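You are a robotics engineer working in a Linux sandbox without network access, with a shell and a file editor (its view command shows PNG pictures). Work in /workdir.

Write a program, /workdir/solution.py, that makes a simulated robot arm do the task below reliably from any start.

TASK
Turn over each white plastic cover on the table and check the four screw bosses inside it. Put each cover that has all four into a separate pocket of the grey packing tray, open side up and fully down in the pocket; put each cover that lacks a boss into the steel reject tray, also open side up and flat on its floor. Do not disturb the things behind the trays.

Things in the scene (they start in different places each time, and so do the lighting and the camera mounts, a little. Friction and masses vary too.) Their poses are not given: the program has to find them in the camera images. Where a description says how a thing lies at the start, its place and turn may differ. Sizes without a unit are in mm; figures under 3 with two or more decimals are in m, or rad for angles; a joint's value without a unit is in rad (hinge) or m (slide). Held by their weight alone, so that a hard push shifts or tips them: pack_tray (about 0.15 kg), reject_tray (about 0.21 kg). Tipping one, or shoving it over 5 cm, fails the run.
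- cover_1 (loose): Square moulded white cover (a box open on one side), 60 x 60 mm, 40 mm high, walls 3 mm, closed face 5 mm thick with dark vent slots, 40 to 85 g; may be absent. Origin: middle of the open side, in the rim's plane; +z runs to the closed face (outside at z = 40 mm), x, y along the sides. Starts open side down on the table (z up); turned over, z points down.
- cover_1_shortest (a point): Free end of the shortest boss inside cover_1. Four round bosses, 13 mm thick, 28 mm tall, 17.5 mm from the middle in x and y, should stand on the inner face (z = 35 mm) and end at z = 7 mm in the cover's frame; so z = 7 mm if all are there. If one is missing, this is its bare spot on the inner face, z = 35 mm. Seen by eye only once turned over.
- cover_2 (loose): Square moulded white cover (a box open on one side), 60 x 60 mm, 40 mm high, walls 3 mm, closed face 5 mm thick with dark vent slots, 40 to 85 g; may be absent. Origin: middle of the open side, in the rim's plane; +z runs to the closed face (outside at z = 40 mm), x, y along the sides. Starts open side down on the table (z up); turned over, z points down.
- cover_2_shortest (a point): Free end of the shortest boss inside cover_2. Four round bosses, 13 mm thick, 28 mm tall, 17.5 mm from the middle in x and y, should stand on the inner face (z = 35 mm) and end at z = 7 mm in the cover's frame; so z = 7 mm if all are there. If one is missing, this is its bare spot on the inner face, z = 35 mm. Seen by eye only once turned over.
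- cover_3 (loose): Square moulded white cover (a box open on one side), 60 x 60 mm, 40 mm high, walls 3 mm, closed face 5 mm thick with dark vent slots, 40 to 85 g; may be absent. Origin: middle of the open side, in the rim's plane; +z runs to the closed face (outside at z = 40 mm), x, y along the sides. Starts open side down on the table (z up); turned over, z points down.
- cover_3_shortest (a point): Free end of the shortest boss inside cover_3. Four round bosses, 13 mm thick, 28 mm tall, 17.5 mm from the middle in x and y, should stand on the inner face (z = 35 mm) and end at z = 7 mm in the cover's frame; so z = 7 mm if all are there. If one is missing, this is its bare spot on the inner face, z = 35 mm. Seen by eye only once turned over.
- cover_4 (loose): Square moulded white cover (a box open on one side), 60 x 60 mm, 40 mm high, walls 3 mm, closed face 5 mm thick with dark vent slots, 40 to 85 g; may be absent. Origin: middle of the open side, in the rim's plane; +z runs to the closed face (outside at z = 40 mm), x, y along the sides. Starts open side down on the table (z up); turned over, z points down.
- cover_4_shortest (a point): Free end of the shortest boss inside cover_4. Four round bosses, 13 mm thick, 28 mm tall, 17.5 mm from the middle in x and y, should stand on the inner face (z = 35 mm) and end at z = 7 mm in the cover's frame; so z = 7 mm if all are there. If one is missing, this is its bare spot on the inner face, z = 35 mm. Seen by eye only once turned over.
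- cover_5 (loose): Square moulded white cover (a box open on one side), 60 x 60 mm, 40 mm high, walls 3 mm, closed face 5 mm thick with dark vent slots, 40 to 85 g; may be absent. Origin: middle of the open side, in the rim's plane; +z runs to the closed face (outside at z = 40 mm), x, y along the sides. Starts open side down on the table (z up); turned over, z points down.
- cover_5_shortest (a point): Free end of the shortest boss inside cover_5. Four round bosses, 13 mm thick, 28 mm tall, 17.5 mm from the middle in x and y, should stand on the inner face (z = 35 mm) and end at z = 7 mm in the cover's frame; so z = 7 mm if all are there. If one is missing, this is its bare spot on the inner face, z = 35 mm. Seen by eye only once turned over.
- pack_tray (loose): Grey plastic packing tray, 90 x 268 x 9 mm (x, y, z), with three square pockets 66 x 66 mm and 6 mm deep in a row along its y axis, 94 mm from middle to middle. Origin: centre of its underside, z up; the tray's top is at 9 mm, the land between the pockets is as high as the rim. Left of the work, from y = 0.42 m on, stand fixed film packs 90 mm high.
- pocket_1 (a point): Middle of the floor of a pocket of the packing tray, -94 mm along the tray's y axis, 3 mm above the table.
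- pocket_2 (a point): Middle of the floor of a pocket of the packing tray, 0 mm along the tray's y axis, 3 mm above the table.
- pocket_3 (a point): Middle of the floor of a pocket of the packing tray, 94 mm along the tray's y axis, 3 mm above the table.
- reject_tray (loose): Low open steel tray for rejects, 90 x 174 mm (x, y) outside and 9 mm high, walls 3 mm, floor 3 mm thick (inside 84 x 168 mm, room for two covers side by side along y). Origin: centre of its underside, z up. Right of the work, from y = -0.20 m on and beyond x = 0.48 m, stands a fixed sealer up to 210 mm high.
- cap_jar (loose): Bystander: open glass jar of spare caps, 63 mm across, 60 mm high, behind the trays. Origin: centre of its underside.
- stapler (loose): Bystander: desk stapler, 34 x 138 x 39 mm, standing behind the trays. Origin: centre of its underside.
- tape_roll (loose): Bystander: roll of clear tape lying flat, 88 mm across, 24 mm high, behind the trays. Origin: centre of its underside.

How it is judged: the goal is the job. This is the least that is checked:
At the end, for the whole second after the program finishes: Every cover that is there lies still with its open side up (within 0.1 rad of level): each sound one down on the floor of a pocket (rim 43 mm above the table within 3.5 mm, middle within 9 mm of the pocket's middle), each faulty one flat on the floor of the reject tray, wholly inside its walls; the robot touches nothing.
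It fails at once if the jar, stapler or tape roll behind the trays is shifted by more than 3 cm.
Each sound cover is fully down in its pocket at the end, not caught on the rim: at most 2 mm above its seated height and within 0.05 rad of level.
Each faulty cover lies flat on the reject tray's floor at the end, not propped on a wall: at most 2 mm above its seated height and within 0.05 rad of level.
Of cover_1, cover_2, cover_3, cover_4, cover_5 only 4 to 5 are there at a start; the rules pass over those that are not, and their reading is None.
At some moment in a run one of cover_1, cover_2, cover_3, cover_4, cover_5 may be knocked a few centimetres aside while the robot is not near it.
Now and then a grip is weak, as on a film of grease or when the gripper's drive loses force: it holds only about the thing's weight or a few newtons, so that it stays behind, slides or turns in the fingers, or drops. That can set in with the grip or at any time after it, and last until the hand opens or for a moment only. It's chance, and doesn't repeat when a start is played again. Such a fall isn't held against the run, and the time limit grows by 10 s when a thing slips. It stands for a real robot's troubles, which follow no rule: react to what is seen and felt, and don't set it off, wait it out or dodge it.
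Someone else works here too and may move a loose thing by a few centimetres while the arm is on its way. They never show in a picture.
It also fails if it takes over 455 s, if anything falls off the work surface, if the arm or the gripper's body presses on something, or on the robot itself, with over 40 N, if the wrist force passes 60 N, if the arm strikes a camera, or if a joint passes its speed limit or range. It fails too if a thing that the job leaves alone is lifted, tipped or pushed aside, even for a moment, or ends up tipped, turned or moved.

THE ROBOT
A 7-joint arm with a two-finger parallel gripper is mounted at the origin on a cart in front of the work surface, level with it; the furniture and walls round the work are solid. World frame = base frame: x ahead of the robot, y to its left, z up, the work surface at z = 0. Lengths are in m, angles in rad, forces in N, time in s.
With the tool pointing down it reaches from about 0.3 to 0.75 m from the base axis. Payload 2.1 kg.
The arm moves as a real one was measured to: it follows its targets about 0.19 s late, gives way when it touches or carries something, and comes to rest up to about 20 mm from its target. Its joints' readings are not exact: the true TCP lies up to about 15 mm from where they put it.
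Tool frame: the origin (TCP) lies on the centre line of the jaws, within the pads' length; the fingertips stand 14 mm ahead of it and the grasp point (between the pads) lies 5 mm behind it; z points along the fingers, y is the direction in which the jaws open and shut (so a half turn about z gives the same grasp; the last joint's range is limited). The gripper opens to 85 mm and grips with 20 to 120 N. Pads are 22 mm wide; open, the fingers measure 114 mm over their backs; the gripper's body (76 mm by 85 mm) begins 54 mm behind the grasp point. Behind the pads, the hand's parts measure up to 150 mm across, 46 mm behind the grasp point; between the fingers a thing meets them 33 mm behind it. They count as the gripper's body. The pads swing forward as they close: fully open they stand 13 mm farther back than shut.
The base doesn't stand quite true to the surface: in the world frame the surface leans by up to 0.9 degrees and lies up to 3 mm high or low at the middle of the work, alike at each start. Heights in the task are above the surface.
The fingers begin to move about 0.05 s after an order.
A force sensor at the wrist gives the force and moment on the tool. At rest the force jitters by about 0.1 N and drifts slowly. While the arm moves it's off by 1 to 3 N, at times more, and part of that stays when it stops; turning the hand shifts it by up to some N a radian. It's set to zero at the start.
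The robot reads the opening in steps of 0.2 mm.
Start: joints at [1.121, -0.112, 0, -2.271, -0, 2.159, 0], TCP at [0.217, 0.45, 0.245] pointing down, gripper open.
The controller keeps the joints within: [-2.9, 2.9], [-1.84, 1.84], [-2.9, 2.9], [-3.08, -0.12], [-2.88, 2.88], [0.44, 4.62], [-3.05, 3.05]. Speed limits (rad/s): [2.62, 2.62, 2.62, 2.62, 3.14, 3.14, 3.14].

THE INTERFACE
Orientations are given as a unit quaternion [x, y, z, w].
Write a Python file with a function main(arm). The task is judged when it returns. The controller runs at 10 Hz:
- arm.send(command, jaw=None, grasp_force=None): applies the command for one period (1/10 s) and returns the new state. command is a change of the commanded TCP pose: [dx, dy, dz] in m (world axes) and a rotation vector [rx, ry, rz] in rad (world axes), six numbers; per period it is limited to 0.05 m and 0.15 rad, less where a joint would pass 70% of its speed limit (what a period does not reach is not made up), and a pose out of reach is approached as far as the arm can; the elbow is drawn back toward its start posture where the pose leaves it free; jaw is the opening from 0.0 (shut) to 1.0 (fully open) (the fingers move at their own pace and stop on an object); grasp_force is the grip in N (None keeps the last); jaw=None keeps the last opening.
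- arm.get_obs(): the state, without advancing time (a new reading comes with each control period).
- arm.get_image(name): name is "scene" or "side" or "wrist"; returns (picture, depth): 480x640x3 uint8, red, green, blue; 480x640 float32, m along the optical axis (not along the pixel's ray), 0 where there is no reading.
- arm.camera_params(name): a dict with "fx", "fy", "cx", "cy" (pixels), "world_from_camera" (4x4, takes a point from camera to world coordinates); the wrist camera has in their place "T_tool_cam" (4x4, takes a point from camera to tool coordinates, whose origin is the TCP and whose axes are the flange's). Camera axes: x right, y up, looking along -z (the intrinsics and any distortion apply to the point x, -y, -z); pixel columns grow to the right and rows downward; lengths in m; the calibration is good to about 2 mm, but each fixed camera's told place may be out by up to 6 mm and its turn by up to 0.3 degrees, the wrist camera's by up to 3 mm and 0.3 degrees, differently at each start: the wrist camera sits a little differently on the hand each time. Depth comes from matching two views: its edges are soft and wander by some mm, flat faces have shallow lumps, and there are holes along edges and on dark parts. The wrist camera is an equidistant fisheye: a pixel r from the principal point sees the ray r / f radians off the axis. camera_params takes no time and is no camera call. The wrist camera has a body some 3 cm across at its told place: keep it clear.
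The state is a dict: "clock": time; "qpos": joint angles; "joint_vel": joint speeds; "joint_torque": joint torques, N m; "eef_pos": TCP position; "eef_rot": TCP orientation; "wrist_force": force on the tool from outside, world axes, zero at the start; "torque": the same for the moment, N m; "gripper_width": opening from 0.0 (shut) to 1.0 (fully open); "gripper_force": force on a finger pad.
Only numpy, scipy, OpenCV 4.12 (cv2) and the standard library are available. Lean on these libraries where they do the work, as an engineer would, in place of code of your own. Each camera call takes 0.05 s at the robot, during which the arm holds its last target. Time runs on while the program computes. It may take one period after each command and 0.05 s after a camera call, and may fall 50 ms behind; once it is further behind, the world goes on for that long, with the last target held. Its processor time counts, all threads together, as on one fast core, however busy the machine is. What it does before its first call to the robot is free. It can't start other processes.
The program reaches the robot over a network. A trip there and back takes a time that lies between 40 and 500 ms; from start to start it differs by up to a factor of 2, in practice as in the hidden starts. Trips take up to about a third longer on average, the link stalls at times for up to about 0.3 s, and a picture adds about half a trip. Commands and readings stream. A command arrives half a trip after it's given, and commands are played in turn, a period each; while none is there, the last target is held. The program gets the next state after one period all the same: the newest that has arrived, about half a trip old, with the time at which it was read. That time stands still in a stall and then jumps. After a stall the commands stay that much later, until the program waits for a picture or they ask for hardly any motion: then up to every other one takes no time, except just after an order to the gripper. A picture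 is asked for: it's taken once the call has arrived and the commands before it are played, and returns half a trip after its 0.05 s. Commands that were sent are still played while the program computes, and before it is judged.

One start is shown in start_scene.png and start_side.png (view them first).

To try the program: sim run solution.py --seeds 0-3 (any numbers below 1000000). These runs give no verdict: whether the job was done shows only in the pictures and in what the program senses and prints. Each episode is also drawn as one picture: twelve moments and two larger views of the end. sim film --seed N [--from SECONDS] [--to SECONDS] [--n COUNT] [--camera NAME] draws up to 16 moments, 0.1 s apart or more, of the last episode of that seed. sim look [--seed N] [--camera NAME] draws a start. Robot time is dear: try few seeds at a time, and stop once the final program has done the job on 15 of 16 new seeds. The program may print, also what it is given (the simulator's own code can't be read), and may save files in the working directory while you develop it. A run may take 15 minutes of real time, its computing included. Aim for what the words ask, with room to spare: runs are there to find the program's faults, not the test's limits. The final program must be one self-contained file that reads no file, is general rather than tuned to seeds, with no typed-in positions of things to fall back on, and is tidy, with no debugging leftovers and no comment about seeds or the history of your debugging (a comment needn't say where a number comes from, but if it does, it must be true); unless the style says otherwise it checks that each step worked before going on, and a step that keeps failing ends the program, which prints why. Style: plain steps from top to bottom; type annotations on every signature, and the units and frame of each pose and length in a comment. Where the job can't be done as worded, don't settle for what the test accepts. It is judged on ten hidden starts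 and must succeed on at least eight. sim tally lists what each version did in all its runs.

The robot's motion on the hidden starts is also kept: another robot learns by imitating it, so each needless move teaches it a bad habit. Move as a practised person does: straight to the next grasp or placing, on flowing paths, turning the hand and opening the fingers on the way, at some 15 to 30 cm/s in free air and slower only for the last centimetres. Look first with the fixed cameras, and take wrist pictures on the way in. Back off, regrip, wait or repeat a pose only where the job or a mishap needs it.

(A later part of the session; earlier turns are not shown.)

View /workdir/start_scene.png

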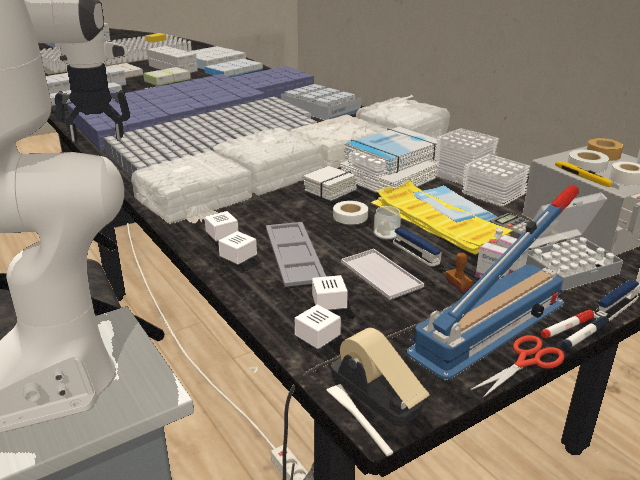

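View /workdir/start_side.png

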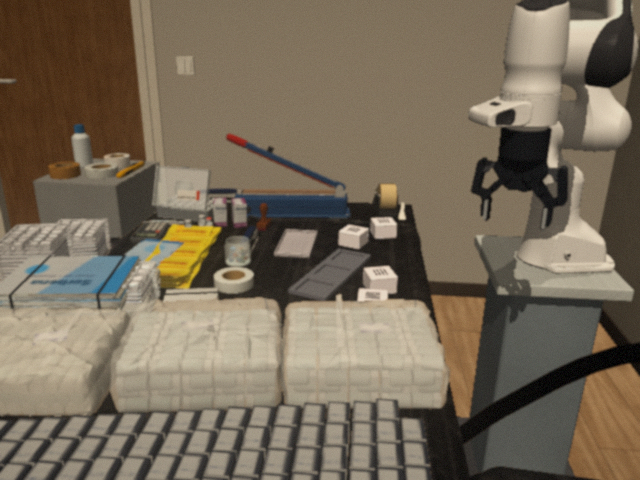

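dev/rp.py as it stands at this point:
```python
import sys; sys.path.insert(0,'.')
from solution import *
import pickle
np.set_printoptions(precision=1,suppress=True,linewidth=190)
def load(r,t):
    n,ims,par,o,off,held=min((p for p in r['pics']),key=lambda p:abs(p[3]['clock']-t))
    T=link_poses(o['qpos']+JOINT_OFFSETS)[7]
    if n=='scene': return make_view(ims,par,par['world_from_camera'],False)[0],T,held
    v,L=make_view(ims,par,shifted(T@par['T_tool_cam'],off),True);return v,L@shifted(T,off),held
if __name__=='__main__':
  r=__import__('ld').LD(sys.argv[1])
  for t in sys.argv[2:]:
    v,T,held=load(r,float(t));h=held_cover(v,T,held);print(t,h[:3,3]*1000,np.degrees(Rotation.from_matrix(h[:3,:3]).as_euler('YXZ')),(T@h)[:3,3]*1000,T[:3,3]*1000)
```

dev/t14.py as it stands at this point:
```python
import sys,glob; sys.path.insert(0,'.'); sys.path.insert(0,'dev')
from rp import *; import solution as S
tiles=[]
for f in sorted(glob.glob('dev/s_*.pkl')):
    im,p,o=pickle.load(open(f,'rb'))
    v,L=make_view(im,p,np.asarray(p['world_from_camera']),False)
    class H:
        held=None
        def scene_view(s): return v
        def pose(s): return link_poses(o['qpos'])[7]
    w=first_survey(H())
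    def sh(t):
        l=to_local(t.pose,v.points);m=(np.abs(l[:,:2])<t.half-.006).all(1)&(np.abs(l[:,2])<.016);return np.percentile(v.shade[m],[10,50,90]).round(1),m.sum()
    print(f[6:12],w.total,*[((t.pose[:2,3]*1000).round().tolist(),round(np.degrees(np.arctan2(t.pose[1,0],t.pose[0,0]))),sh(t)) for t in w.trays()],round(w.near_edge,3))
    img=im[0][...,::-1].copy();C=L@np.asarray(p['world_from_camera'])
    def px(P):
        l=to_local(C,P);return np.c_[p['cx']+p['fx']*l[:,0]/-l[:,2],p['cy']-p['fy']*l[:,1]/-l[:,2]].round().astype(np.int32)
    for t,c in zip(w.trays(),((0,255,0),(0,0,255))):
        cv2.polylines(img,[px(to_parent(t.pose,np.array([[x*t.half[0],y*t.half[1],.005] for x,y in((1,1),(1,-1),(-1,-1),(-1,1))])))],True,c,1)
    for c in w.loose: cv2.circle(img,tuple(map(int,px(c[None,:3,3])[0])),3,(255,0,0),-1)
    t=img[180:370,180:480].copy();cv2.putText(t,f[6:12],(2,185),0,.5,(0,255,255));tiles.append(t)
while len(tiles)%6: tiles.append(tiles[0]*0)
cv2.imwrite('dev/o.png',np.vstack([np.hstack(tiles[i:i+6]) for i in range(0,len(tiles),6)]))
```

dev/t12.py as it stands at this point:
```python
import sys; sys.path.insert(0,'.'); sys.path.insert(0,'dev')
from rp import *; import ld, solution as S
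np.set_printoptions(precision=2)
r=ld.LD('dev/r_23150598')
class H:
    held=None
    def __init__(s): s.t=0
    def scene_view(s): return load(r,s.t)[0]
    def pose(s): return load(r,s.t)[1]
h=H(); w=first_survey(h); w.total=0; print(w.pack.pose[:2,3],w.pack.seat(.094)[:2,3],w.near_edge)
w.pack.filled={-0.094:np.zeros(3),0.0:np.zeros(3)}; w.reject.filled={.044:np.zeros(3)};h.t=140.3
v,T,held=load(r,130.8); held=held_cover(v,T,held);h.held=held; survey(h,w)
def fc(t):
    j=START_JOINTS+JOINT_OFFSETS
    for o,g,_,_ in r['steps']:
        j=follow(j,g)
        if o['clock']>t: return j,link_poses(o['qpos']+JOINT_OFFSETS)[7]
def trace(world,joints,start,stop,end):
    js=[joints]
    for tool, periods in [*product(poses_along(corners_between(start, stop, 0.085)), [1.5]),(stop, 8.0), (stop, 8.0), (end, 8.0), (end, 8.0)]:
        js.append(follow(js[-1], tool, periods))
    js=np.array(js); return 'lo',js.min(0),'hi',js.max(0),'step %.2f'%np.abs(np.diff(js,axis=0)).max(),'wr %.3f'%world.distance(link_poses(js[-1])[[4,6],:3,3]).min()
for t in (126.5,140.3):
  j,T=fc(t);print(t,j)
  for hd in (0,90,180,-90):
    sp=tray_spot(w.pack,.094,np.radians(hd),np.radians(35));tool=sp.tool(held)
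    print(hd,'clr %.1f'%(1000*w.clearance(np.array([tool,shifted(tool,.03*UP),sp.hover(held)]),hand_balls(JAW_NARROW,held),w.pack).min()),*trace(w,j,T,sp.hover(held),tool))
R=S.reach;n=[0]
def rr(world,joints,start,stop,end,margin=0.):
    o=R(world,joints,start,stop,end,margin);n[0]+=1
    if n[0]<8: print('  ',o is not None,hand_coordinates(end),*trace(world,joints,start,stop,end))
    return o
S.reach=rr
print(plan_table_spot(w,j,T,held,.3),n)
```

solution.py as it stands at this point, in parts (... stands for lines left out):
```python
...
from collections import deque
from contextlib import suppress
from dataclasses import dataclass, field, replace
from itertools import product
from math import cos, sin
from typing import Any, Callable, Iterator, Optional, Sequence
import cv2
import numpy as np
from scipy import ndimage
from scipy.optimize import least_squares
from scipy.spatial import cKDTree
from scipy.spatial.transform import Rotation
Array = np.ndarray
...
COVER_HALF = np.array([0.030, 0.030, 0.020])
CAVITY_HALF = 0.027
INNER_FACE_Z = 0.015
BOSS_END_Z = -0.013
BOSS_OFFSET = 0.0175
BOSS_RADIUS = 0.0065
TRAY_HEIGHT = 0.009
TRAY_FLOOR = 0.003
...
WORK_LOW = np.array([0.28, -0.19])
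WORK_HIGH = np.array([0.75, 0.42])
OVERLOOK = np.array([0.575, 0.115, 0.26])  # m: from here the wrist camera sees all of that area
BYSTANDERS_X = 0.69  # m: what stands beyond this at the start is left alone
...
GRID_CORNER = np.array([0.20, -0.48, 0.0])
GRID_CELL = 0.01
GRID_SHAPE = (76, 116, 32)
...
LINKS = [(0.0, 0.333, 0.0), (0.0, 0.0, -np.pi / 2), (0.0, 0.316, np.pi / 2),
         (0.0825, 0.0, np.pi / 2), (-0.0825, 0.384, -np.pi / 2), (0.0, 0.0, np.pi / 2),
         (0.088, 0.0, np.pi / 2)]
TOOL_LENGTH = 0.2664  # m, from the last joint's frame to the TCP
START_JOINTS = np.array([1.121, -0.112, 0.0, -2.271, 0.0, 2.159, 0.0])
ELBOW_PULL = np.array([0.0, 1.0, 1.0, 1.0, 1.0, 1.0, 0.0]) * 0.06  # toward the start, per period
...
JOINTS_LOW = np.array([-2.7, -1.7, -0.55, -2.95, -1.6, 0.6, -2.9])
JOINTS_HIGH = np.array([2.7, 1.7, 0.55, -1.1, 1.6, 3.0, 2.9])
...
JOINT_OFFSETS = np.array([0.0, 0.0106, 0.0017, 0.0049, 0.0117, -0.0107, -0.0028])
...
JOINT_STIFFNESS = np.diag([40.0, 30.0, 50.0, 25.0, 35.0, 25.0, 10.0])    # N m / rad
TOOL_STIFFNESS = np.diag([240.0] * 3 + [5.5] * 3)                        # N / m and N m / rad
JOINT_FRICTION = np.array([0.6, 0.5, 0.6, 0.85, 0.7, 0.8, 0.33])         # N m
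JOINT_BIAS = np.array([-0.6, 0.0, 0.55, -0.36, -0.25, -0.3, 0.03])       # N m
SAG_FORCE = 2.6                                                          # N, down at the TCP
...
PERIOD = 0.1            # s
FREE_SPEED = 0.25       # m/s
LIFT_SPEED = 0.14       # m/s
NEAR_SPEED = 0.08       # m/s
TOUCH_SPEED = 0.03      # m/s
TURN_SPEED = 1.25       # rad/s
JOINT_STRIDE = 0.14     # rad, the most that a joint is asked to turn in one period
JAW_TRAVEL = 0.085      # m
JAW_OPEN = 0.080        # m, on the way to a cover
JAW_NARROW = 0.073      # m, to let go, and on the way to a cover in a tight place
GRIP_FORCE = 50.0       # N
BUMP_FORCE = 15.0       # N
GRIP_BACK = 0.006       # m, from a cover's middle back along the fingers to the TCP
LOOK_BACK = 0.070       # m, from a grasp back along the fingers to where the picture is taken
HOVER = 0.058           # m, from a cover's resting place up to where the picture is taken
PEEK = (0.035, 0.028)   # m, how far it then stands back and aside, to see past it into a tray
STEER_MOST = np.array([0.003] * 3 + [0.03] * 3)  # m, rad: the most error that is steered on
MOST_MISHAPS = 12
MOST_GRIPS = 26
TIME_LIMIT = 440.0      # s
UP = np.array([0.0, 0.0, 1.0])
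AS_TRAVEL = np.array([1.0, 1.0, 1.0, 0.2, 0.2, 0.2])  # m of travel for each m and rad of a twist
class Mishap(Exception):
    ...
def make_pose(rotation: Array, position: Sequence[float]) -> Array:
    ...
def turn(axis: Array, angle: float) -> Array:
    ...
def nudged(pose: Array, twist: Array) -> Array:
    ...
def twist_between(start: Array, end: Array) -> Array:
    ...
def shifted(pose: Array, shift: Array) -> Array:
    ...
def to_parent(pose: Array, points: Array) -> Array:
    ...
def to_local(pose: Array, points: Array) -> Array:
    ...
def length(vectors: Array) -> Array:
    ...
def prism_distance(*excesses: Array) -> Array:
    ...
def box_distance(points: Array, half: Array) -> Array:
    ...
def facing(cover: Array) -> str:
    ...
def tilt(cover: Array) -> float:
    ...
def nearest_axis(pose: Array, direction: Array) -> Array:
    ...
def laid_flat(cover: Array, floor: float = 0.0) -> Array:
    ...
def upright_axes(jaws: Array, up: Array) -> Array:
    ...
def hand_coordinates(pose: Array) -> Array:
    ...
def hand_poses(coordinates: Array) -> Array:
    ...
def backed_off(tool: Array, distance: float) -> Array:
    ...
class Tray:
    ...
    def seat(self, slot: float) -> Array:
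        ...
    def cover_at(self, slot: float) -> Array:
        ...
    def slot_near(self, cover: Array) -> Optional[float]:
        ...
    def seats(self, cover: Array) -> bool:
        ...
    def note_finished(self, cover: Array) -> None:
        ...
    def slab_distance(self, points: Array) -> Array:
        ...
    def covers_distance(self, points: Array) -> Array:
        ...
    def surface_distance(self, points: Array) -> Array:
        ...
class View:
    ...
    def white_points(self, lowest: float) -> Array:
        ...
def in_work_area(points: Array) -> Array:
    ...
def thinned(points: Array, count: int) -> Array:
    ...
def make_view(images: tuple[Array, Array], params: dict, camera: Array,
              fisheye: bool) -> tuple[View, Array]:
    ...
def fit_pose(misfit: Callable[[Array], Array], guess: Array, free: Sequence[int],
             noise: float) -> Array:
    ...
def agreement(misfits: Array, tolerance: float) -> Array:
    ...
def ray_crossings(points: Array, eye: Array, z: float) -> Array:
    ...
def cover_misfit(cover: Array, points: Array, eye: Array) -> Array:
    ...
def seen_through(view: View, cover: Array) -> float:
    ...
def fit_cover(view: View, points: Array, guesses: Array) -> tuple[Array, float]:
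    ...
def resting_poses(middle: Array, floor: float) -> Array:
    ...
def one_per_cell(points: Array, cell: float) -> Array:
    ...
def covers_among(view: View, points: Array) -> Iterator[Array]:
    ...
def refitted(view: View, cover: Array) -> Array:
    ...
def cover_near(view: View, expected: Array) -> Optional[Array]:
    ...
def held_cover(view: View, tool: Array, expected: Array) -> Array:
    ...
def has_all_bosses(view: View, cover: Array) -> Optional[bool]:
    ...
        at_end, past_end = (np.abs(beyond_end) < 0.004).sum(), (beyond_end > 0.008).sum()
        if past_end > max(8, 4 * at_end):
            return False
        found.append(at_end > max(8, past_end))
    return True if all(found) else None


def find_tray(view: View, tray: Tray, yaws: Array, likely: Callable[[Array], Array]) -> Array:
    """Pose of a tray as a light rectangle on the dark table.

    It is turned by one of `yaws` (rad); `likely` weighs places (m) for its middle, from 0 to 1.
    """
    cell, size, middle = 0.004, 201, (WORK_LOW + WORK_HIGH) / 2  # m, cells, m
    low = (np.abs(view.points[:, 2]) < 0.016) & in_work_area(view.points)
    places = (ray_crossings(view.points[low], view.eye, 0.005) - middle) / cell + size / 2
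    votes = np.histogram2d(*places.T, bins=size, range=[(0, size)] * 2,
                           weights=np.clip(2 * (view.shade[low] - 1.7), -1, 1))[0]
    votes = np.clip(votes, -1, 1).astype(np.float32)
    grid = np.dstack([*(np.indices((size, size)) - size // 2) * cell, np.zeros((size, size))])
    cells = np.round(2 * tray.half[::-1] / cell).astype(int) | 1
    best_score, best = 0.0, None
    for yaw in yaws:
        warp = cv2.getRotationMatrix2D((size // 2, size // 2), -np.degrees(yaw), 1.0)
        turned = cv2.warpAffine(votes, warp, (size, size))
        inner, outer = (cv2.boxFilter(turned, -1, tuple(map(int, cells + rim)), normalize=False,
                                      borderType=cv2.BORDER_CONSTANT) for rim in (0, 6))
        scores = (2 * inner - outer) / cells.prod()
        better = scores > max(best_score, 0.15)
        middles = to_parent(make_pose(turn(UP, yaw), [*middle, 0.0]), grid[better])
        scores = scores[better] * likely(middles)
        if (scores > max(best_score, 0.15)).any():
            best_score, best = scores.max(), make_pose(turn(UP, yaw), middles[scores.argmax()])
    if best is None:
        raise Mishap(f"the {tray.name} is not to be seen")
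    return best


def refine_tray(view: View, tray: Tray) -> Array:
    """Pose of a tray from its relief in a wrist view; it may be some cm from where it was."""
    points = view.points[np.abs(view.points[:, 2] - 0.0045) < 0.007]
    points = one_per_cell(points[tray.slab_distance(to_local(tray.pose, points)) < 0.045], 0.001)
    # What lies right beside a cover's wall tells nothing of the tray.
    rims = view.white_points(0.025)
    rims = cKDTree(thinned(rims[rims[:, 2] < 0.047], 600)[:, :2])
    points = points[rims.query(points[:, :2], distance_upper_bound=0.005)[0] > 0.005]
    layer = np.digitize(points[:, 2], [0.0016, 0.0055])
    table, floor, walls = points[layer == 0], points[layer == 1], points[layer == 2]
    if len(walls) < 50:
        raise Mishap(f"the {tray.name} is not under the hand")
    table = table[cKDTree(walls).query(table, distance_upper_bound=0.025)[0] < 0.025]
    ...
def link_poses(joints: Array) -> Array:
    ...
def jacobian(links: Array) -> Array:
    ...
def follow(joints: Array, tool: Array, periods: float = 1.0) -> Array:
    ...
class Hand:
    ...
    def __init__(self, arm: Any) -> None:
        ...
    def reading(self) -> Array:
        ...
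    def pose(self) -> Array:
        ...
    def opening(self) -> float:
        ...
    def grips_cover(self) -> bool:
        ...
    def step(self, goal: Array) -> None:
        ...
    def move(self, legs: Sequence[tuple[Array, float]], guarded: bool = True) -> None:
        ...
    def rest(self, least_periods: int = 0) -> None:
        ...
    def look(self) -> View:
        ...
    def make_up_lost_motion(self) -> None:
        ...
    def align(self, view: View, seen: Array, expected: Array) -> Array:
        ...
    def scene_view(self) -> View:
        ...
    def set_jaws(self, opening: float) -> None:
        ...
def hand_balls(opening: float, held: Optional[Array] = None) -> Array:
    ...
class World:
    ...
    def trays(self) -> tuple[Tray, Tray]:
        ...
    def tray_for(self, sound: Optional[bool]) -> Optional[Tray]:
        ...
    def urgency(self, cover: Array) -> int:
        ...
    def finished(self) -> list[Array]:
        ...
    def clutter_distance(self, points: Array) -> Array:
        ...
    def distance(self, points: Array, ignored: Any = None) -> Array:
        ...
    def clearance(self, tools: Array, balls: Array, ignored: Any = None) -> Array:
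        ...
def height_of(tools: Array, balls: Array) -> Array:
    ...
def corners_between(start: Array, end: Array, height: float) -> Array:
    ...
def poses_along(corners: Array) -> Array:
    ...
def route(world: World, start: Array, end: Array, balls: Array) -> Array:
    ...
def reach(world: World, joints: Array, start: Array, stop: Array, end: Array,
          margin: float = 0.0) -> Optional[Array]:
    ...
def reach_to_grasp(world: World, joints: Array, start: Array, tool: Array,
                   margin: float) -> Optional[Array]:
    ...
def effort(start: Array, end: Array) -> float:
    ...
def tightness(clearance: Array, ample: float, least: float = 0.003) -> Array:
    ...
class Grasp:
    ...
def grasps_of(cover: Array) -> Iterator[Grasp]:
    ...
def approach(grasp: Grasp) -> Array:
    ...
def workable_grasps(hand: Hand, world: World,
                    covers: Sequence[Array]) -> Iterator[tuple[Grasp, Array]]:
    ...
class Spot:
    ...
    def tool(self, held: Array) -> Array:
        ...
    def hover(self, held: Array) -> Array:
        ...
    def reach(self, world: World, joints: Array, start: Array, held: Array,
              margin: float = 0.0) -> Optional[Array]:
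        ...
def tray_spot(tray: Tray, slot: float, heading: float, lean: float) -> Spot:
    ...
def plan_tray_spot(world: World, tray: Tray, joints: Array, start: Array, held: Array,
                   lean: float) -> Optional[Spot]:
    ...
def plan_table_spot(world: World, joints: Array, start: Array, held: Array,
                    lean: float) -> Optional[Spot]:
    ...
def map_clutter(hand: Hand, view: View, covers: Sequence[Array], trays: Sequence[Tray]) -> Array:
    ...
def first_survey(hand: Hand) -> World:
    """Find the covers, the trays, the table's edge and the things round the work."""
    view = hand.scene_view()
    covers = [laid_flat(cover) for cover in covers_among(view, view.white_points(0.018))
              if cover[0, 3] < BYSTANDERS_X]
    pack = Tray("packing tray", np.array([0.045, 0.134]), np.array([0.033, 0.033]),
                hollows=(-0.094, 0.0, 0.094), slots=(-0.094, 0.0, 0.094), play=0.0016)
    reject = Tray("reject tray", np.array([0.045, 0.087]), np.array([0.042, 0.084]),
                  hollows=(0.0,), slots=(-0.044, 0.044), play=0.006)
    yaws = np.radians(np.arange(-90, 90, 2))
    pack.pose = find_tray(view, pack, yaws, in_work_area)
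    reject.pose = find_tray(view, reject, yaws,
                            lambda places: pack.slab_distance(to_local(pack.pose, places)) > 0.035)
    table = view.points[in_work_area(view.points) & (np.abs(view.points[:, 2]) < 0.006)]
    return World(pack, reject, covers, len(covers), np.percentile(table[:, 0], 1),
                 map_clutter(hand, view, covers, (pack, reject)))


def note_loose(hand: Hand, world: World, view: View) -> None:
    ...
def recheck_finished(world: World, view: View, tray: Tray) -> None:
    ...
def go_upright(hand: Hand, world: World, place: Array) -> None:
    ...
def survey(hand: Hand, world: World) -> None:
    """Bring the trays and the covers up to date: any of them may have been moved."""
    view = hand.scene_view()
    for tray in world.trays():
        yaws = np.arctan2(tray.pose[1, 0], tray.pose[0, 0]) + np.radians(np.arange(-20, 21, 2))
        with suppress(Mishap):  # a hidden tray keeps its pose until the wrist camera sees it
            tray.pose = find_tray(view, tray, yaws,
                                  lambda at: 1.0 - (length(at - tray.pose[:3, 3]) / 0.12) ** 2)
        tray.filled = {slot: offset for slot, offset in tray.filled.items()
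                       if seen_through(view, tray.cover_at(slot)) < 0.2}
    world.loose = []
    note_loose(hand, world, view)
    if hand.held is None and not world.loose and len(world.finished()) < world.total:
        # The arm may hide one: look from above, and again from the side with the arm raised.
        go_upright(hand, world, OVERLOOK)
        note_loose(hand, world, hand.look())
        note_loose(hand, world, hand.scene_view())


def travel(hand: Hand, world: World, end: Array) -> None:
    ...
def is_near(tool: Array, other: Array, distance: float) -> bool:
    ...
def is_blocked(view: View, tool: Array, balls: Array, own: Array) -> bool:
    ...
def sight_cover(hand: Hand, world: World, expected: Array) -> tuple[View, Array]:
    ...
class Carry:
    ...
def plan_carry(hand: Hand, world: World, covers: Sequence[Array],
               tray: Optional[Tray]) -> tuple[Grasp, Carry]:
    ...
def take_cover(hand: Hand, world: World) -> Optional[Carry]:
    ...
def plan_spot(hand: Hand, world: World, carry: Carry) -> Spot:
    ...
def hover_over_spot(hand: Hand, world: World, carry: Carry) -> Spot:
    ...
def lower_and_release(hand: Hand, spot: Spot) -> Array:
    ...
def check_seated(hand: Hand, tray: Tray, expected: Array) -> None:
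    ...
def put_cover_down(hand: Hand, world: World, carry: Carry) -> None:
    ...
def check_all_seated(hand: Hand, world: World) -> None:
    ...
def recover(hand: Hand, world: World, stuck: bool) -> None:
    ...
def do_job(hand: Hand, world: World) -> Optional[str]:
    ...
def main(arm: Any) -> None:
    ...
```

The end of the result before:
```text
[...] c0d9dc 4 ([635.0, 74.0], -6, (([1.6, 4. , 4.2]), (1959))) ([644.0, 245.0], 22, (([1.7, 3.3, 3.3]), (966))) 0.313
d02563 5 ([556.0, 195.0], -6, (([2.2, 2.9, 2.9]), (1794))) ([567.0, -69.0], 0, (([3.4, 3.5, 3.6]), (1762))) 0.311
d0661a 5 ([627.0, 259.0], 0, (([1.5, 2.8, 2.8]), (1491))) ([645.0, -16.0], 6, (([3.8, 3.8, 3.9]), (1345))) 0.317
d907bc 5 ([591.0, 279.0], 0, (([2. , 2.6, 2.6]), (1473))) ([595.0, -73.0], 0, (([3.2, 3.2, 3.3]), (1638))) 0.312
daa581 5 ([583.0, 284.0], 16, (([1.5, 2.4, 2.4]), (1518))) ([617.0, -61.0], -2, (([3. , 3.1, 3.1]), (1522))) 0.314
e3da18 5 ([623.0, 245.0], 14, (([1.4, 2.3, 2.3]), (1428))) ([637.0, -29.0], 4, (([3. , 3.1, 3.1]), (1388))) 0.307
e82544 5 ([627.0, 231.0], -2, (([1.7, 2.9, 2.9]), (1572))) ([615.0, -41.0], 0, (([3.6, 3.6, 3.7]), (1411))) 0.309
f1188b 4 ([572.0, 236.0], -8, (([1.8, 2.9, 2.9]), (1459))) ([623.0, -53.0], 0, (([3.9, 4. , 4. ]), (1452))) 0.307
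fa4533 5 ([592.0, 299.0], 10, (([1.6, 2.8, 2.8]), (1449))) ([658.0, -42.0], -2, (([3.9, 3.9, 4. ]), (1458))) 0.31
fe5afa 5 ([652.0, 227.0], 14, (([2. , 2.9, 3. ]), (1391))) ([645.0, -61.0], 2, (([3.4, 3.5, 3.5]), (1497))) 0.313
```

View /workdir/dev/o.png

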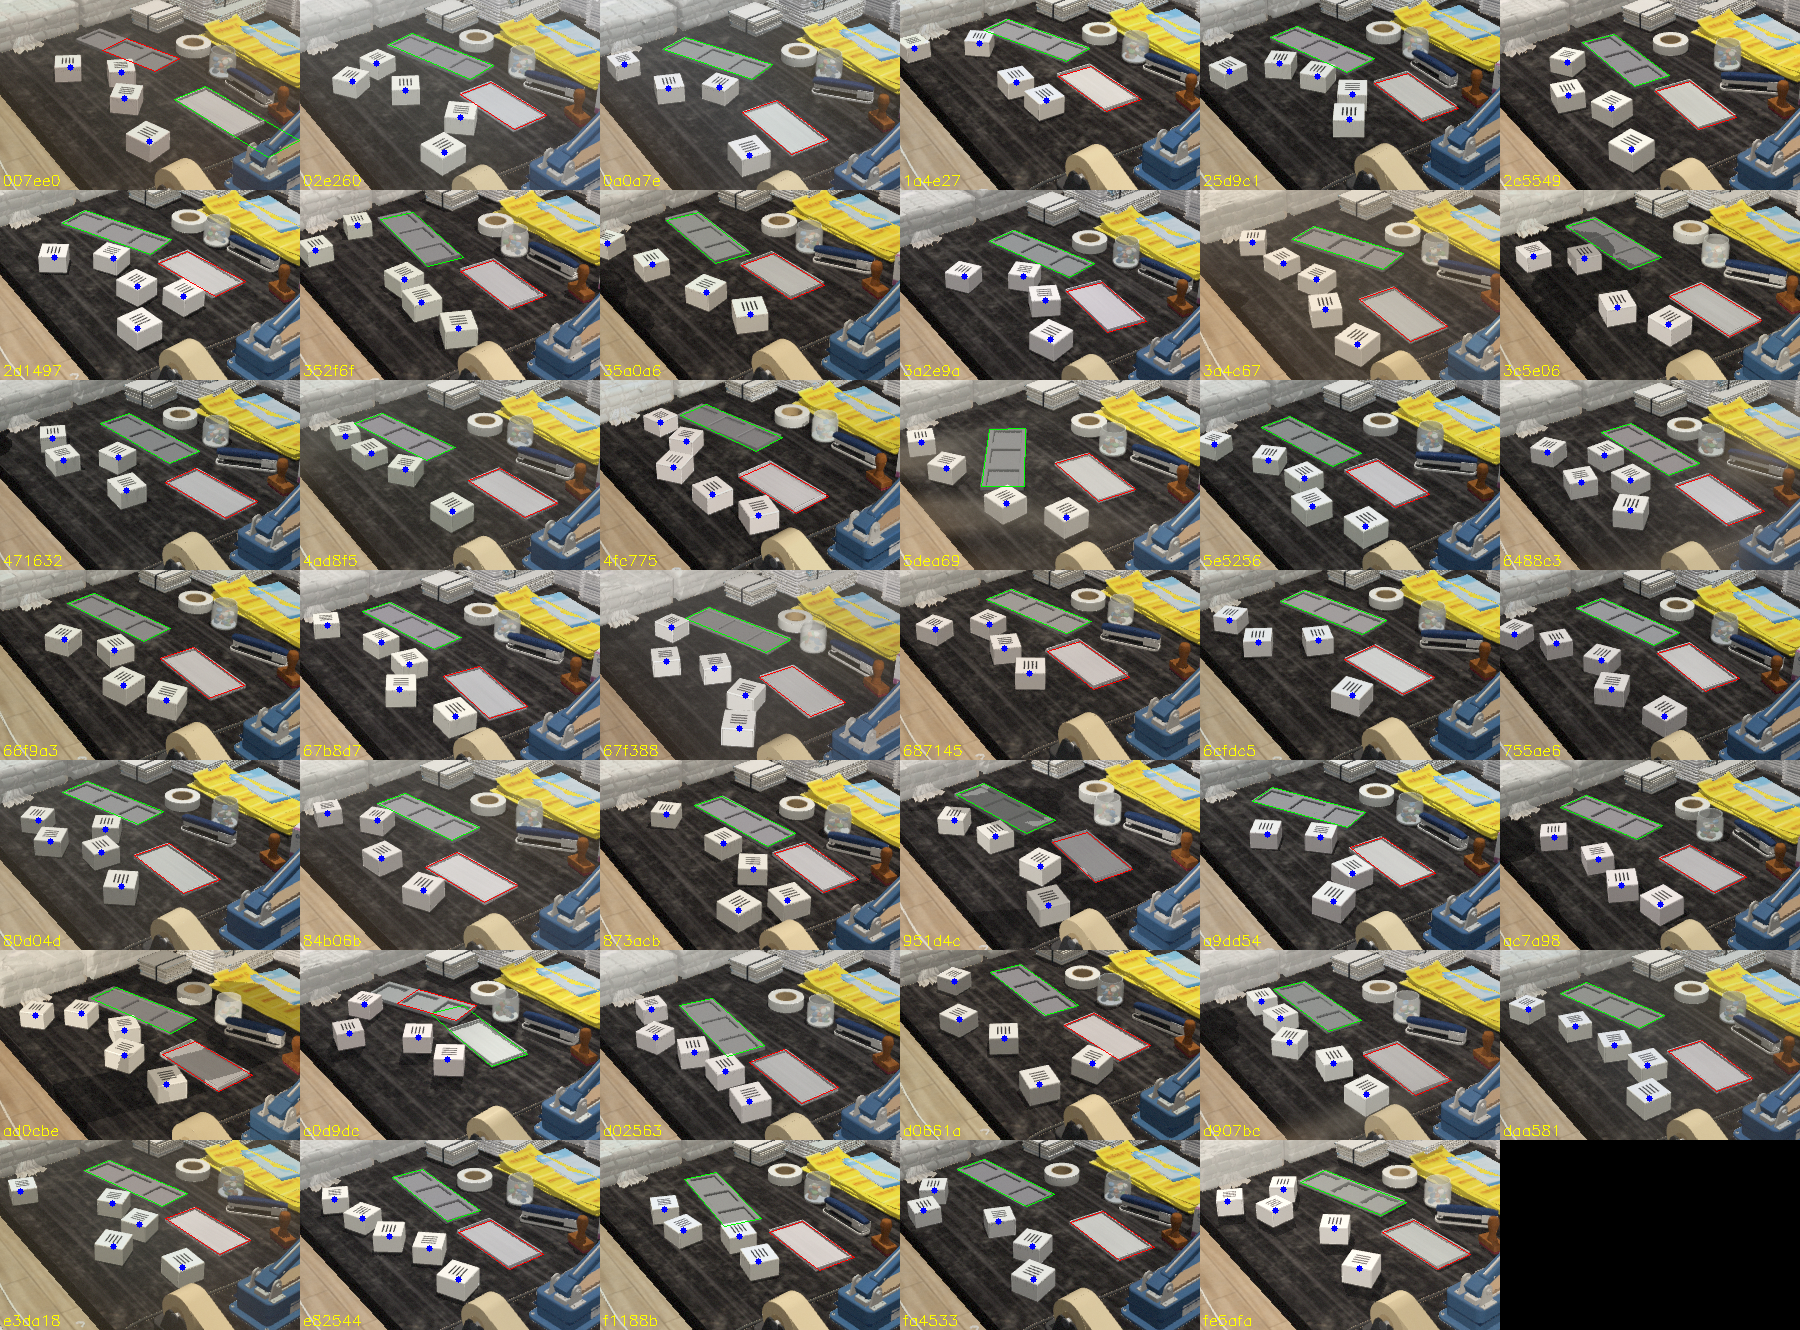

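```bash
cd /workdir && cp solution.py dev/sol_v11.py && python3 - <<'E'
exec(open('dev/ed.py').read())
rep('''def find_tray(view: View, tray: Tray, yaws: Array, likely: Callable[[Array], Array]) -> Array:
    """Pose of a tray as a light rectangle on the dark table.
''','''def find_tray(view: View, tray: Tray, yaws: Array,
              likely: Callable[[Array], Array]) -> tuple[Array, float]:
    """Pose of a tray as a light rectangle on the dark table, and a score up to about 1.5.
''')
rep('''    votes = np.histogram2d(*places.T, bins=size, range=[(0, size)] * 2,
                           weights=np.clip(2 * (view.shade[low] - 1.7), -1, 1))[0]
    votes = np.clip(votes, -1, 1).astype(np.float32)
''','''    lightness = np.clip(3 * (view.shade[low] - 1.6), -1, 1)
    total, count = (cv2.blur(np.histogram2d(*places.T, size, [(0, size)] * 2, weights=w)[0], (2, 2))
                    for w in (lightness, None))
    votes = (total / np.maximum(count, 0.25)).astype(np.float32)
'''.replace("cv2.blur(np.histogram2d(*places.T, size, [(0, size)] * 2, weights=w)[0], (2, 2))","np.histogram2d(*places.T, size, [(0, size)] * 2, weights=weights)[0]").replace("for w in","for weights in").replace("votes = (total / np.maximum(count, 0.25)).astype(np.float32)","""# The mean of each cell's neighbourhood, so that the sparse far side counts as much as the near.
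    votes = np.float32(cv2.blur(total, (3, 3)) / np.maximum(cv2.blur(count, (3, 3)), 0.3))"""))
rep('''        raise Mishap(f"the {tray.name} is not to be seen")
    return best
''','''        raise Mishap(f"the {tray.name} is not to be seen")
    return best, float(best_score)


def find_both_trays(view: View, trays: tuple[Tray, Tray]) -> None:
    """Set the trays' poses. Either could pass for the other, so each gets the first pick once."""
    yaws, best_score = np.radians(np.arange(-90, 90, 2)), 0.0
    for first, second in (trays, trays[::-1]):
        with suppress(Mishap):
            pose, score = find_tray(view, first, yaws, in_work_area)
            other, other_score = find_tray(
                view, second, yaws, lambda at: first.slab_distance(to_local(pose, at)) > 0.035)
            if score + other_score > best_score:
                first.pose, second.pose, best_score = pose, other, score + other_score
    if best_score == 0.0:
        raise Mishap("the two trays are not to be seen")
''')
between('''    yaws = np.radians(np.arange(-90, 90, 2))
    pack.pose''','''    table = view.points[in_work''','''    find_both_trays(view, (pack, reject))
''')
rep('''            tray.pose = find_tray(view, tray, yaws,
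                                  lambda at: 1.0 - (length(at - tray.pose[:3, 3]) / 0.12) ** 2)''','''            tray.pose, _ = find_tray(view, tray, yaws,
                                     lambda at: 1.0 - (length(at - tray.pose[:3, 3]) / 0.12) ** 2)''')
save()
E
sed -i 's/^tiles=\[\]/tiles=[];F=S.find_tray;sc=[]\ndef g(*a):\n    r=F(*a);sc.append((round(r[1],2),int(r[0][1,3]*1000)));return r\nS.find_tray=g/; s/,sh(t)) for t in w.trays()\],round(w.near_edge,3))/) for t in w.trays()],sc);sc.clear()/' dev/t14.py; time python3 dev/t14.py | sed 's/array//g; s/np.int64//g'; awk 'length>100' solution.py
```

View /workdir/dev/o.png

```text
007ee0 4 ([637.0, 297.0], 18) ([652.0, -60.0], 4) [(0.89, 297), (1.08, -59), (1.08, -59), (0.89, 297)]
02e260 5 ([656.0, 249.0], 18) ([649.0, -20.0], 4) [(0.99, 249), (1.08, -19), (1.08, -19), (0.99, 249)]
0a0a7e 4 ([603.0, 290.0], 24) ([567.0, -45.0], 0) [(0.99, 290), (1.13, -45), (1.13, -45), (0.99, 290)]
1a4e27 4 ([639.0, 290.0], 18) ([627.0, 15.0], 0) [(0.95, 289), (1.09, 14), (1.09, 14), (0.95, 289)]
25d9c1 5 ([614.0, 246.0], 12) ([658.0, -53.0], -6) [(1.02, 246), (1.08, -52), (1.08, -52), (1.02, 246)]
2c5549 4 ([616.0, 244.0], -4) ([622.0, -13.0], -6) [(1.02, 244), (1.1, -12), (1.1, -12), (1.02, 244)]
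2d1497 5 ([600.0, 279.0], 22) ([658.0, 14.0], 8) [(0.99, 278), (1.06, 13), (1.06, 13), (0.99, 278)]
352f6f 5 ([601.0, 261.0], -4) ([635.0, -21.0], 0) [(1.06, 261), (1.09, -21), (1.09, -21), (1.06, 261)]
35a0a6 4 ([603.0, 277.0], -4) ([638.0, 19.0], 2) [(1.04, 277), (1.04, 19), (1.04, 19), (1.04, 277)]
3a2e9a 4 ([635.0, 227.0], 14) ([617.0, -49.0], -8) [(1.03, 227), (1.11, -48), (1.11, -48), (1.03, 227)]
3a4c67 5 ([633.0, 240.0], 22) ([571.0, -65.0], 0) [(0.94, 240), (1.12, -65), (1.12, -65), (0.94, 240)]
3c5e06 4 ([574.0, 278.0], 6) ([608.0, -80.0], 6) [(1.05, 278), (1.07, -80), (1.07, -80), (1.05, 278)]
471632 4 ([653.0, 205.0], 4) ([615.0, -76.0], 6) [(1.02, 204), (1.1, -75), (1.1, -75), (1.02, 204)]
4ad8f5 4 ([558.0, 279.0], 12) ([623.0, -71.0], 6) [(0.95, 279), (1.1, -70), (1.1, -70), (0.95, 279)]
4fc775 5 ([632.0, 256.0], 14) ([575.0, -36.0], 6) [(1.01, 255), (1.05, -35), (1.05, -35), (1.01, 255)]
5dea69 4 ([535.0, 192.0], -32) ([648.0, 13.0], -4) [(1.0, 192), (1.11, 13), (1.11, 13), (1.0, 192)]
5e5256 5 ([575.0, 265.0], 8) ([607.0, 7.0], 0) [(1.04, 264), (1.12, 6), (1.12, 6), (1.04, 264)]
6488c3 5 ([633.0, 203.0], 4) ([627.0, -65.0], 0) [(0.98, 203), (1.12, -65), (1.12, -65), (0.98, 203)]
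66f9a3 4 ([576.0, 278.0], 16) ([603.0, -29.0], 0) [(1.03, 278), (1.11, -29), (1.11, -29), (1.03, 278)]
67b8d7 5 ([601.0, 272.0], 10) ([570.0, -69.0], -4) [(1.0, 272), (1.07, -69), (1.07, -69), (1.0, 272)]
67f388 5 ([645.0, 244.0], 16) ([607.0, -61.0], 0) [(1.02, 243), (1.11, -61), (1.11, -61), (1.02, 243)]
687145 4 ([639.0, 263.0], 16) ([603.0, 3.0], 0) [(1.01, 262), (1.09, 2), (1.09, 2), (1.01, 262)]
6cfdc5 4 ([646.0, 269.0], 16) ([600.0, -27.0], 8) [(1.01, 268), (1.07, -26), (1.07, -26), (1.01, 268)]
755ae6 5 ([639.0, 261.0], 14) ([659.0, -1.0], 0) [(1.04, 261), (1.09, -1), (1.09, -1), (1.04, 261)]
80d04d 5 ([620.0, 290.0], 14) ([567.0, -45.0], 0) [(0.9, 289), (1.11, -45), (1.11, -45), (0.9, 289)]
84b06b 4 ([630.0, 248.0], 8) ([547.0, -34.0], 6) [(0.99, 248), (1.09, -34), (1.09, -34), (0.99, 248)]
873acb 5 ([634.0, 225.0], 10) ([651.0, -29.0], 0) [(1.03, 225), (1.09, -29), (1.09, -29), (1.03, 225)]
951d4c 4 ([559.0, 276.0], 12) ([607.0, -8.0], -4) [(1.0, 275), (1.08, -7), (1.08, -7), (1.0, 275)]
a9dd54 4 ([588.0, 267.0], 28) ([608.0, -38.0], 2) [(1.0, 267), (1.08, -37), (1.08, -37), (1.0, 267)]
ac7a98 4 ([599.0, 292.0], 14) ([630.0, -33.0], 4) [(0.98, 292), (1.09, -33), (1.09, -33), (0.98, 292)]
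ad0cbe 5 ([625.0, 254.0], 14) ([600.0, -31.0], 8) [(1.0, 253), (1.04, -30), (1.04, -30), (1.0, 253)]
c0d9dc 4 ([628.0, 284.0], 20) ([632.0, 27.0], -2) [(0.94, 283), (1.04, 26), (1.04, 26), (0.94, 283)]
d02563 5 ([556.0, 195.0], -6) ([567.0, -69.0], 0) [(1.08, 195), (1.12, -69), (1.12, -69), (1.08, 195)]
d0661a 5 ([627.0, 259.0], 0) ([645.0, -16.0], 6) [(0.99, 259), (1.06, -16), (1.06, -16), (0.99, 259)]
d907bc 5 ([589.0, 281.0], -2) ([597.0, -64.0], -2) [(1.0, 280), (1.11, -63), (1.11, -63), (1.0, 280)]
daa581 5 ([583.0, 284.0], 16) ([615.0, -57.0], 0) [(0.98, 284), (1.11, -57), (1.11, -57), (0.98, 284)]
e3da18 5 ([623.0, 245.0], 14) ([635.0, -29.0], 6) [(0.96, 244), (1.09, -29), (1.09, -29), (0.96, 244)]
e82544 5 ([627.0, 235.0], -2) ([615.0, -33.0], 0) [(1.04, 235), (1.12, -33), (1.12, -33), (1.04, 235)]
f1188b 4 ([572.0, 236.0], -8) ([623.0, -45.0], 0) [(1.03, 236), (1.09, -45), (1.09, -45), (1.03, 236)]
fa4533 5 ([592.0, 299.0], 10) ([655.0, -37.0], 0) [(0.98, 299), (1.1, -37), (1.1, -37), (0.98, 299)]
fe5afa 5 ([651.0, 231.0], 14) ([645.0, -57.0], 2) [(1.0, 231), (1.07, -56), (1.07, -56), (1.0, 231)]

real	0m34.542s
user	1m27.056s
sys	0m0.642s
```

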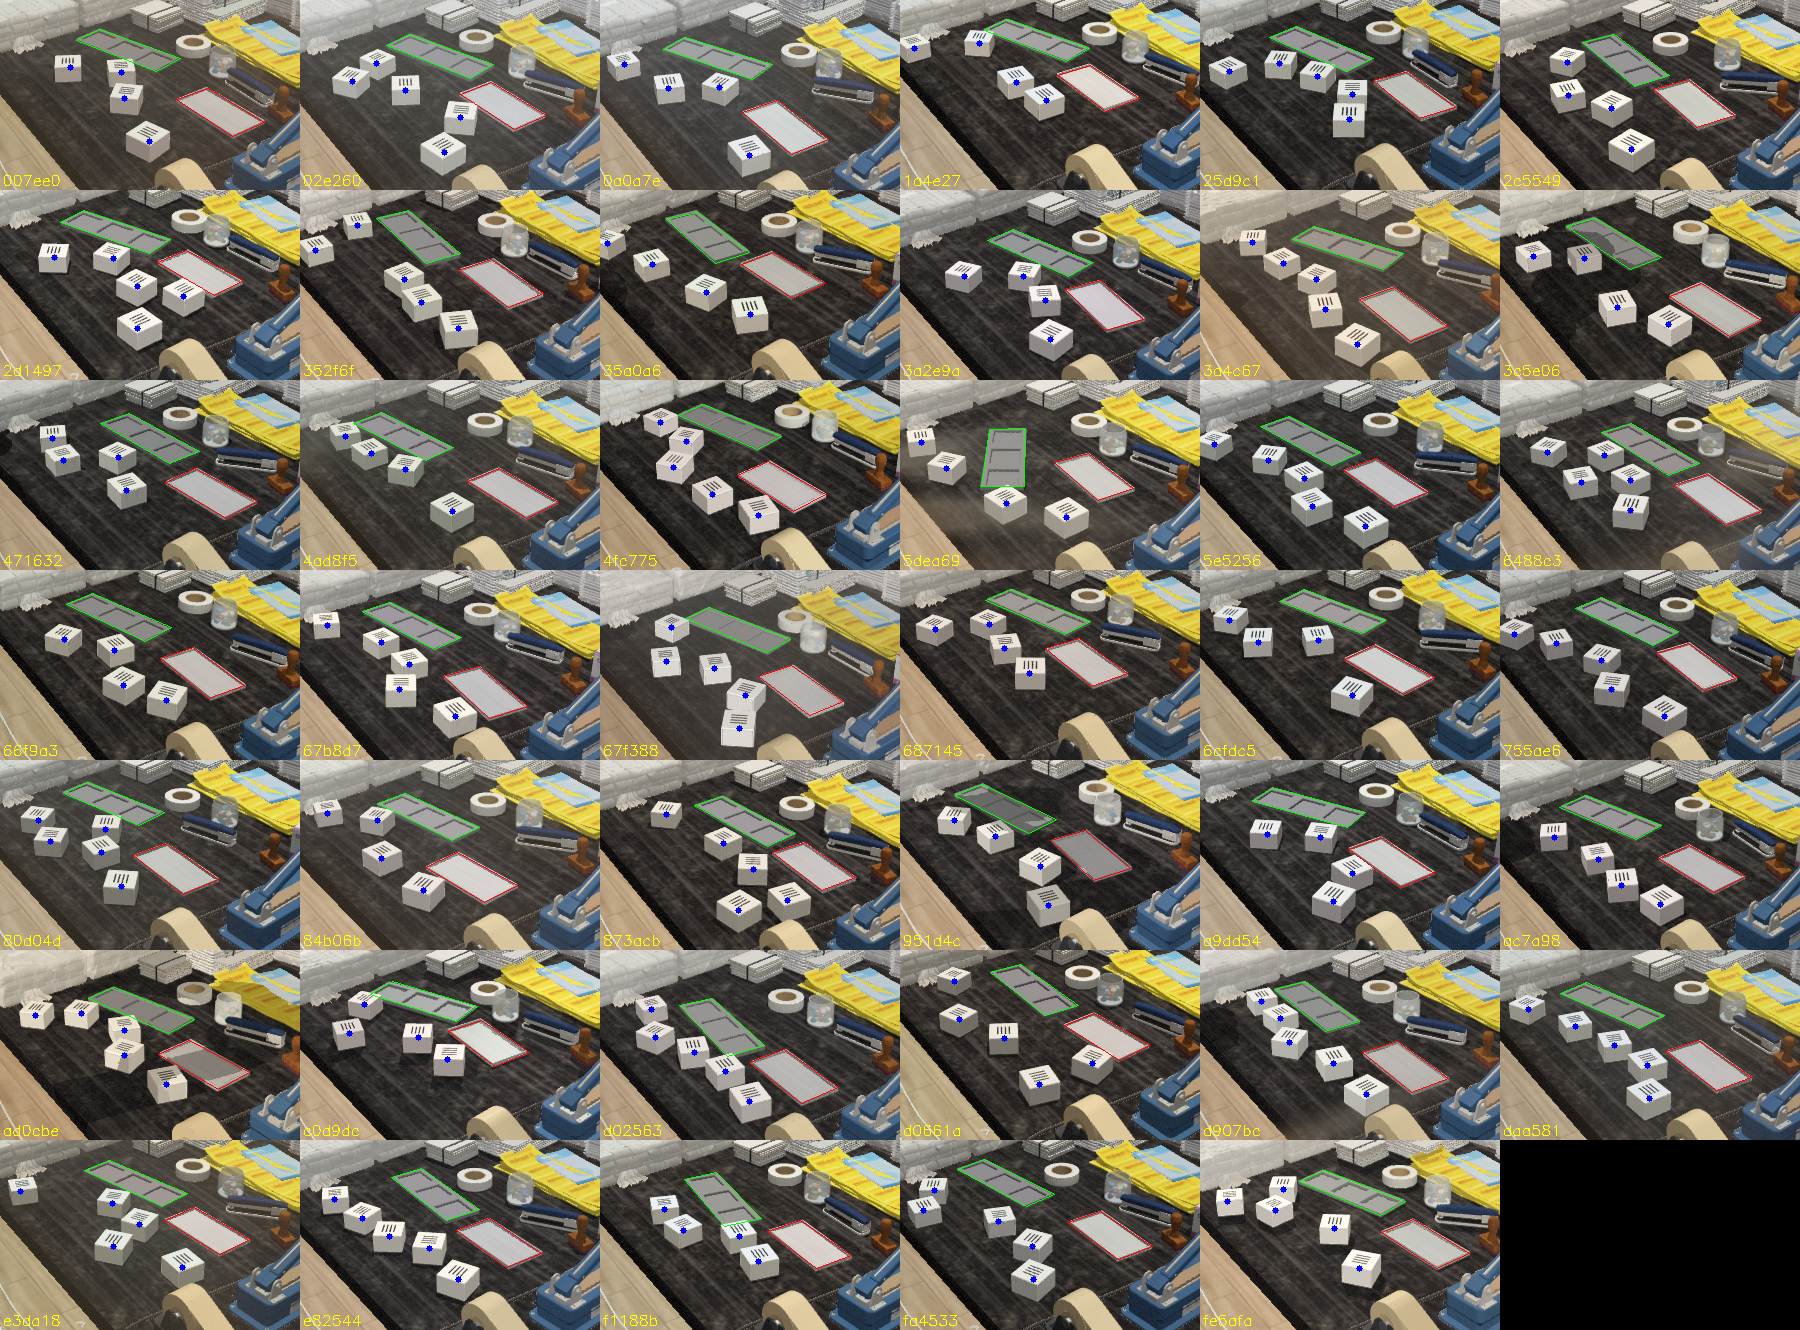

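```bash
cd /workdir && sed -i 's/and a score up to about 1.5\./and a score: about 1 at best./' solution.py; cat dev/t4.py; nproc
```

```text
exec(open('dev/t2.py').read().split('for f in sorted')[0])
import copy
def hold(h,n):
    for i in range(n): h.step(h.goal)
Q=[]
def send(s,c,**k):
    Q.append(h.joints);T=h.goal
    return dict(s.d['obs'],qpos=h.joints-JOINT_OFFSETS,eef_pos=T[:3,3],eef_rot=Rotation.from_matrix(T[:3,:3]).as_quat(),gripper_width=60/85)
Fake.send=send
base=[]
for f in sorted(glob.glob('dev/g_*.pkl')):
    d=pickle.load(open(f,'rb'));h=Hand(Fake(d));base.append((d,first_survey(h)))
stats=[];tt=[];cl=[]
for n in range(int(sys.argv[1]),int(sys.argv[2])):
    rng=np.random.default_rng(n);d,w0=base[n%8];w=copy.deepcopy(w0);h=Hand(Fake(d))
    if n>=8:
        w.loose=[]
        for it in range(5000):
            if len(w.loose)==5: break
            p=np.array([rng.uniform(.36,.53),rng.uniform(-.13,.372),.02])
            if all(length(p-c[:3,3])>.098 for c in w.loose) and all(t.slab_distance(to_local(t.pose,p[None]*[1,1,0]))[0]>.048 for t in w.trays()): w.loose.append(make_pose(turn(UP,rng.uniform(0,7)),p))
    kinds=[w.pack,w.pack,w.reject,w.pack,w.reject];rng.shuffle(kinds);N=len(w.loose);moves=0;log=[];nxt=None;res='ok';tr=kinds.pop()
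    while w.loose and moves<16:
        t=time.time()
        try:
            g0,_=plan_carry(h,w,[nxt] if nxt is not None else w.loose,None);t1=time.time()-t;t=time.time()
            travel(h,w,backed_off(g0.tool,LOOK_BACK));hold(h,3);cov=g0.cover
            g,ca=plan_carry(h,w,[cov],tr);sp=ca.spot;k=int(not is_near(g.tool,g0.tool,.04));tt.append(t1)
        except Mishap as e: res=str(e);log.append((1,[c[:2,3] for c in w.loose]));break
        rest=replace(w,loose=[c for c in w.loose if c is not cov]);held=np.linalg.inv(g.tool)@cov
        w.loose=rest.loose;T=sp.tool(held);moves+=1;tt.append(time.time()-t);h.move([(g.tool,.08)]);hold(h,12);h.held=held;h.jaw=0.;travel(h,w,shifted(T,HOVER*UP));hold(h,3);h.move([(T,.06)]);hold(h,12);h.held=None;h.jaw=.08
        c=[w.clearance(g.tool,hand_balls(JAW_OPEN)),w.clearance(T,hand_balls(JAW_NARROW,held),sp.tray)];cl.append(c)
        log.append((k,hc(g.tool),hc(T),np.array(c),sp.tray and sp.tray.name))
        if sp.tray:
            tr.filled.add(sp.slot);nxt=None
            if kinds: tr=kinds.pop()
        else: nxt=T@held;w.loose.append(nxt)
    Qa=np.array(Q);Q.clear();stats.append((res[:2],moves-2*N,len(Qa)//10))
    if abs(Qa[:,2]).max()>.6 or abs(Qa[:,4]).max()>1.7 or abs(Qa[:,6]).max()>2.95 or Qa[:,3].max()>-.55: print('JOINTS',n,Qa.min(0),Qa.max(0))
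    if res!='ok' or moves!=2*N or any(l[0] for l in log):
        print(n,res,moves,N)
        for l in log: print('    ',*l)
print(stats,np.percentile(tt,[50,90,100]),np.percentile(cl,[1,10,50],axis=0))
4
```

```bash
cd /workdir && cat > dev/t15.py <<'E'
import sys,glob,time; sys.path.insert(0,'.'); sys.path.insert(0,'dev')
from rp import *
src=open('dev/t4.py').read()
class Fake:
    def __init__(s,d): s.d=d
    def get_obs(s): return s.d['obs']
    def get_image(s,n): return s.d['im']
    def camera_params(s,n): return s.d['p']
hc=lambda T:(hand_coordinates(T)*[1e3,1e3,1e3,57.3,57.3,57.3]).round()[:5]
src=src.split('\n',1)[1].replace("dev/g_*.pkl","dev/s_*.pkl").replace("d=pickle.load(open(f,'rb'));","d=dict(zip(('im','p','obs'),pickle.load(open(f,'rb'))));").replace('n%8','n%41').replace('n>=8','n>=41').replace('tr.filled.add(sp.slot)','tr.filled[sp.slot]=np.zeros(3)').replace('shifted(T,HOVER*UP)','sp.hover(held)').replace('>-.55','>-1.0')
exec(src)
E
export OMP_NUM_THREADS=1 OPENBLAS_NUM_THREADS=1; for a in "0 21" "21 41" "41 61" "61 82"; do python3 dev/t15.py $a > "dev/log_${a// /_}" 2>&1 & done; wait; cat dev/log_0_21 dev/log_21_41 dev/log_41_61 dev/log_61_82 | cut -c1-420
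```

```text
[('ok', 0, 94), ('ok', 0, 121), ('ok', 0, 95), ('ok', 0, 95), ('ok', 0, 117), ('ok', 0, 97), ('ok', 0, 115), ('ok', 0, 120), ('ok', 0, 94), ('ok', 0, 94), ('ok', 0, 118), ('ok', 0, 93), ('ok', 0, 92), ('ok', 0, 93), ('ok', 0, 119), ('ok', 0, 98), ('ok', 0, 120), ('ok', 0, 122), ('ok', 0, 94), ('ok', 0, 120), ('ok', 0, 120)] [0.1 0.2 0.4] [[0. 0.]
 [0. 0.]
 [0. 0.]]
[('ok', 0, 93), ('ok', 0, 97), ('ok', 0, 118), ('ok', 0, 123), ('ok', 0, 95), ('ok', 0, 117), ('ok', 0, 94), ('ok', 0, 95), ('ok', 0, 92), ('ok', 0, 118), ('ok', 0, 94), ('ok', 0, 119), ('ok', 0, 121), ('ok', 0, 119), ('ok', 0, 119), ('ok', 0, 120), ('ok', 0, 119), ('ok', 0, 93), ('ok', 0, 117), ('ok', 0, 119)] [0.1 0.2 0.6] [[0. 0.]
 [0. 0.]
 [0. 0.]]
45 ok 11 5
     0 [490. 271.  25. -31. -35.] [ 549.   25.   33. -102.   55.] [0. 0.] None
     0 [ 551.   35.   33. -102.  -55.] [634. 151.  28. -78.  35.] [0.  0.1] packing tray
     0 [455. 138.  25. -54. -35.] [491. 125.  33. -84.  55.] [0.  0.1] None
     0 [490. 135.  33. -84. -55.] [615. 243.  28. -78.  35.] [0. 0.] packing tray
     0 [379. 226.  25. -72. -35.] [432. 166.  33. -66.  55.] [0.  0.1] None
     0 [428. 174.  33. -66. -55.] [662. -13.  28. -96.  35.] [0. 0.] reject tray
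     0 [ 466. -103.   25.  -68.  -35.] [492. -34.  33. -66.  55.] [0. 0.] None
     0 [488. -26.  33. -66. -55.] [ 653. -100.   28.  -96.   35.] [0.1 0. ] reject tray
     0 [384. 366.  25. -36.  30.] [417. 308.  25. -48.  30.] [0.  0.1] None
     0 [413. 313.  25. -48. -35.] [449. 246.  33. -48.  55.] [0. 0.] None
     0 [442. 254.  33. -48. -55.] [595. 335.  28. -78.  35.] [0. 0.] packing tray
[('ok', 0, 120), ('ok', 0, 120), ('ok', 0, 121), ('ok', 0, 119), ('ok', 1, 127), ('ok', 0, 121), ('ok', 0, 121), ('ok', 0, 117), ('ok', 0, 117), ('ok', 0, 120), ('ok', 0, 117), ('ok', 0, 120), ('ok', 0, 119), ('ok', 0, 118), ('ok', 0, 117), ('ok', 0, 122), ('ok', 0, 123), ('ok', 0, 121), ('ok', 0, 121), ('ok', 0, 121)] [0.1 0.3 1.1] [[0. 0.]
 [0. 0.]
 [0. 0.]]
[('ok', 0, 120), ('ok', 0, 119), ('ok', 0, 121), ('ok', 0, 120), ('ok', 0, 124), ('ok', 0, 121), ('ok', 0, 118), ('ok', 0, 122), ('ok', 0, 122), ('ok', 0, 122), ('ok', 0, 120), ('ok', 0, 117), ('ok', 0, 120), ('ok', 0, 122), ('ok', 0, 122), ('ok', 0, 117), ('ok', 0, 117), ('ok', 0, 122), ('ok', 0, 120), ('ok', 0, 121), ('ok', 0, 118)] [0.1 0.2 0.4] [[0. 0.]
 [0. 0.]
 [0. 0.]]
```

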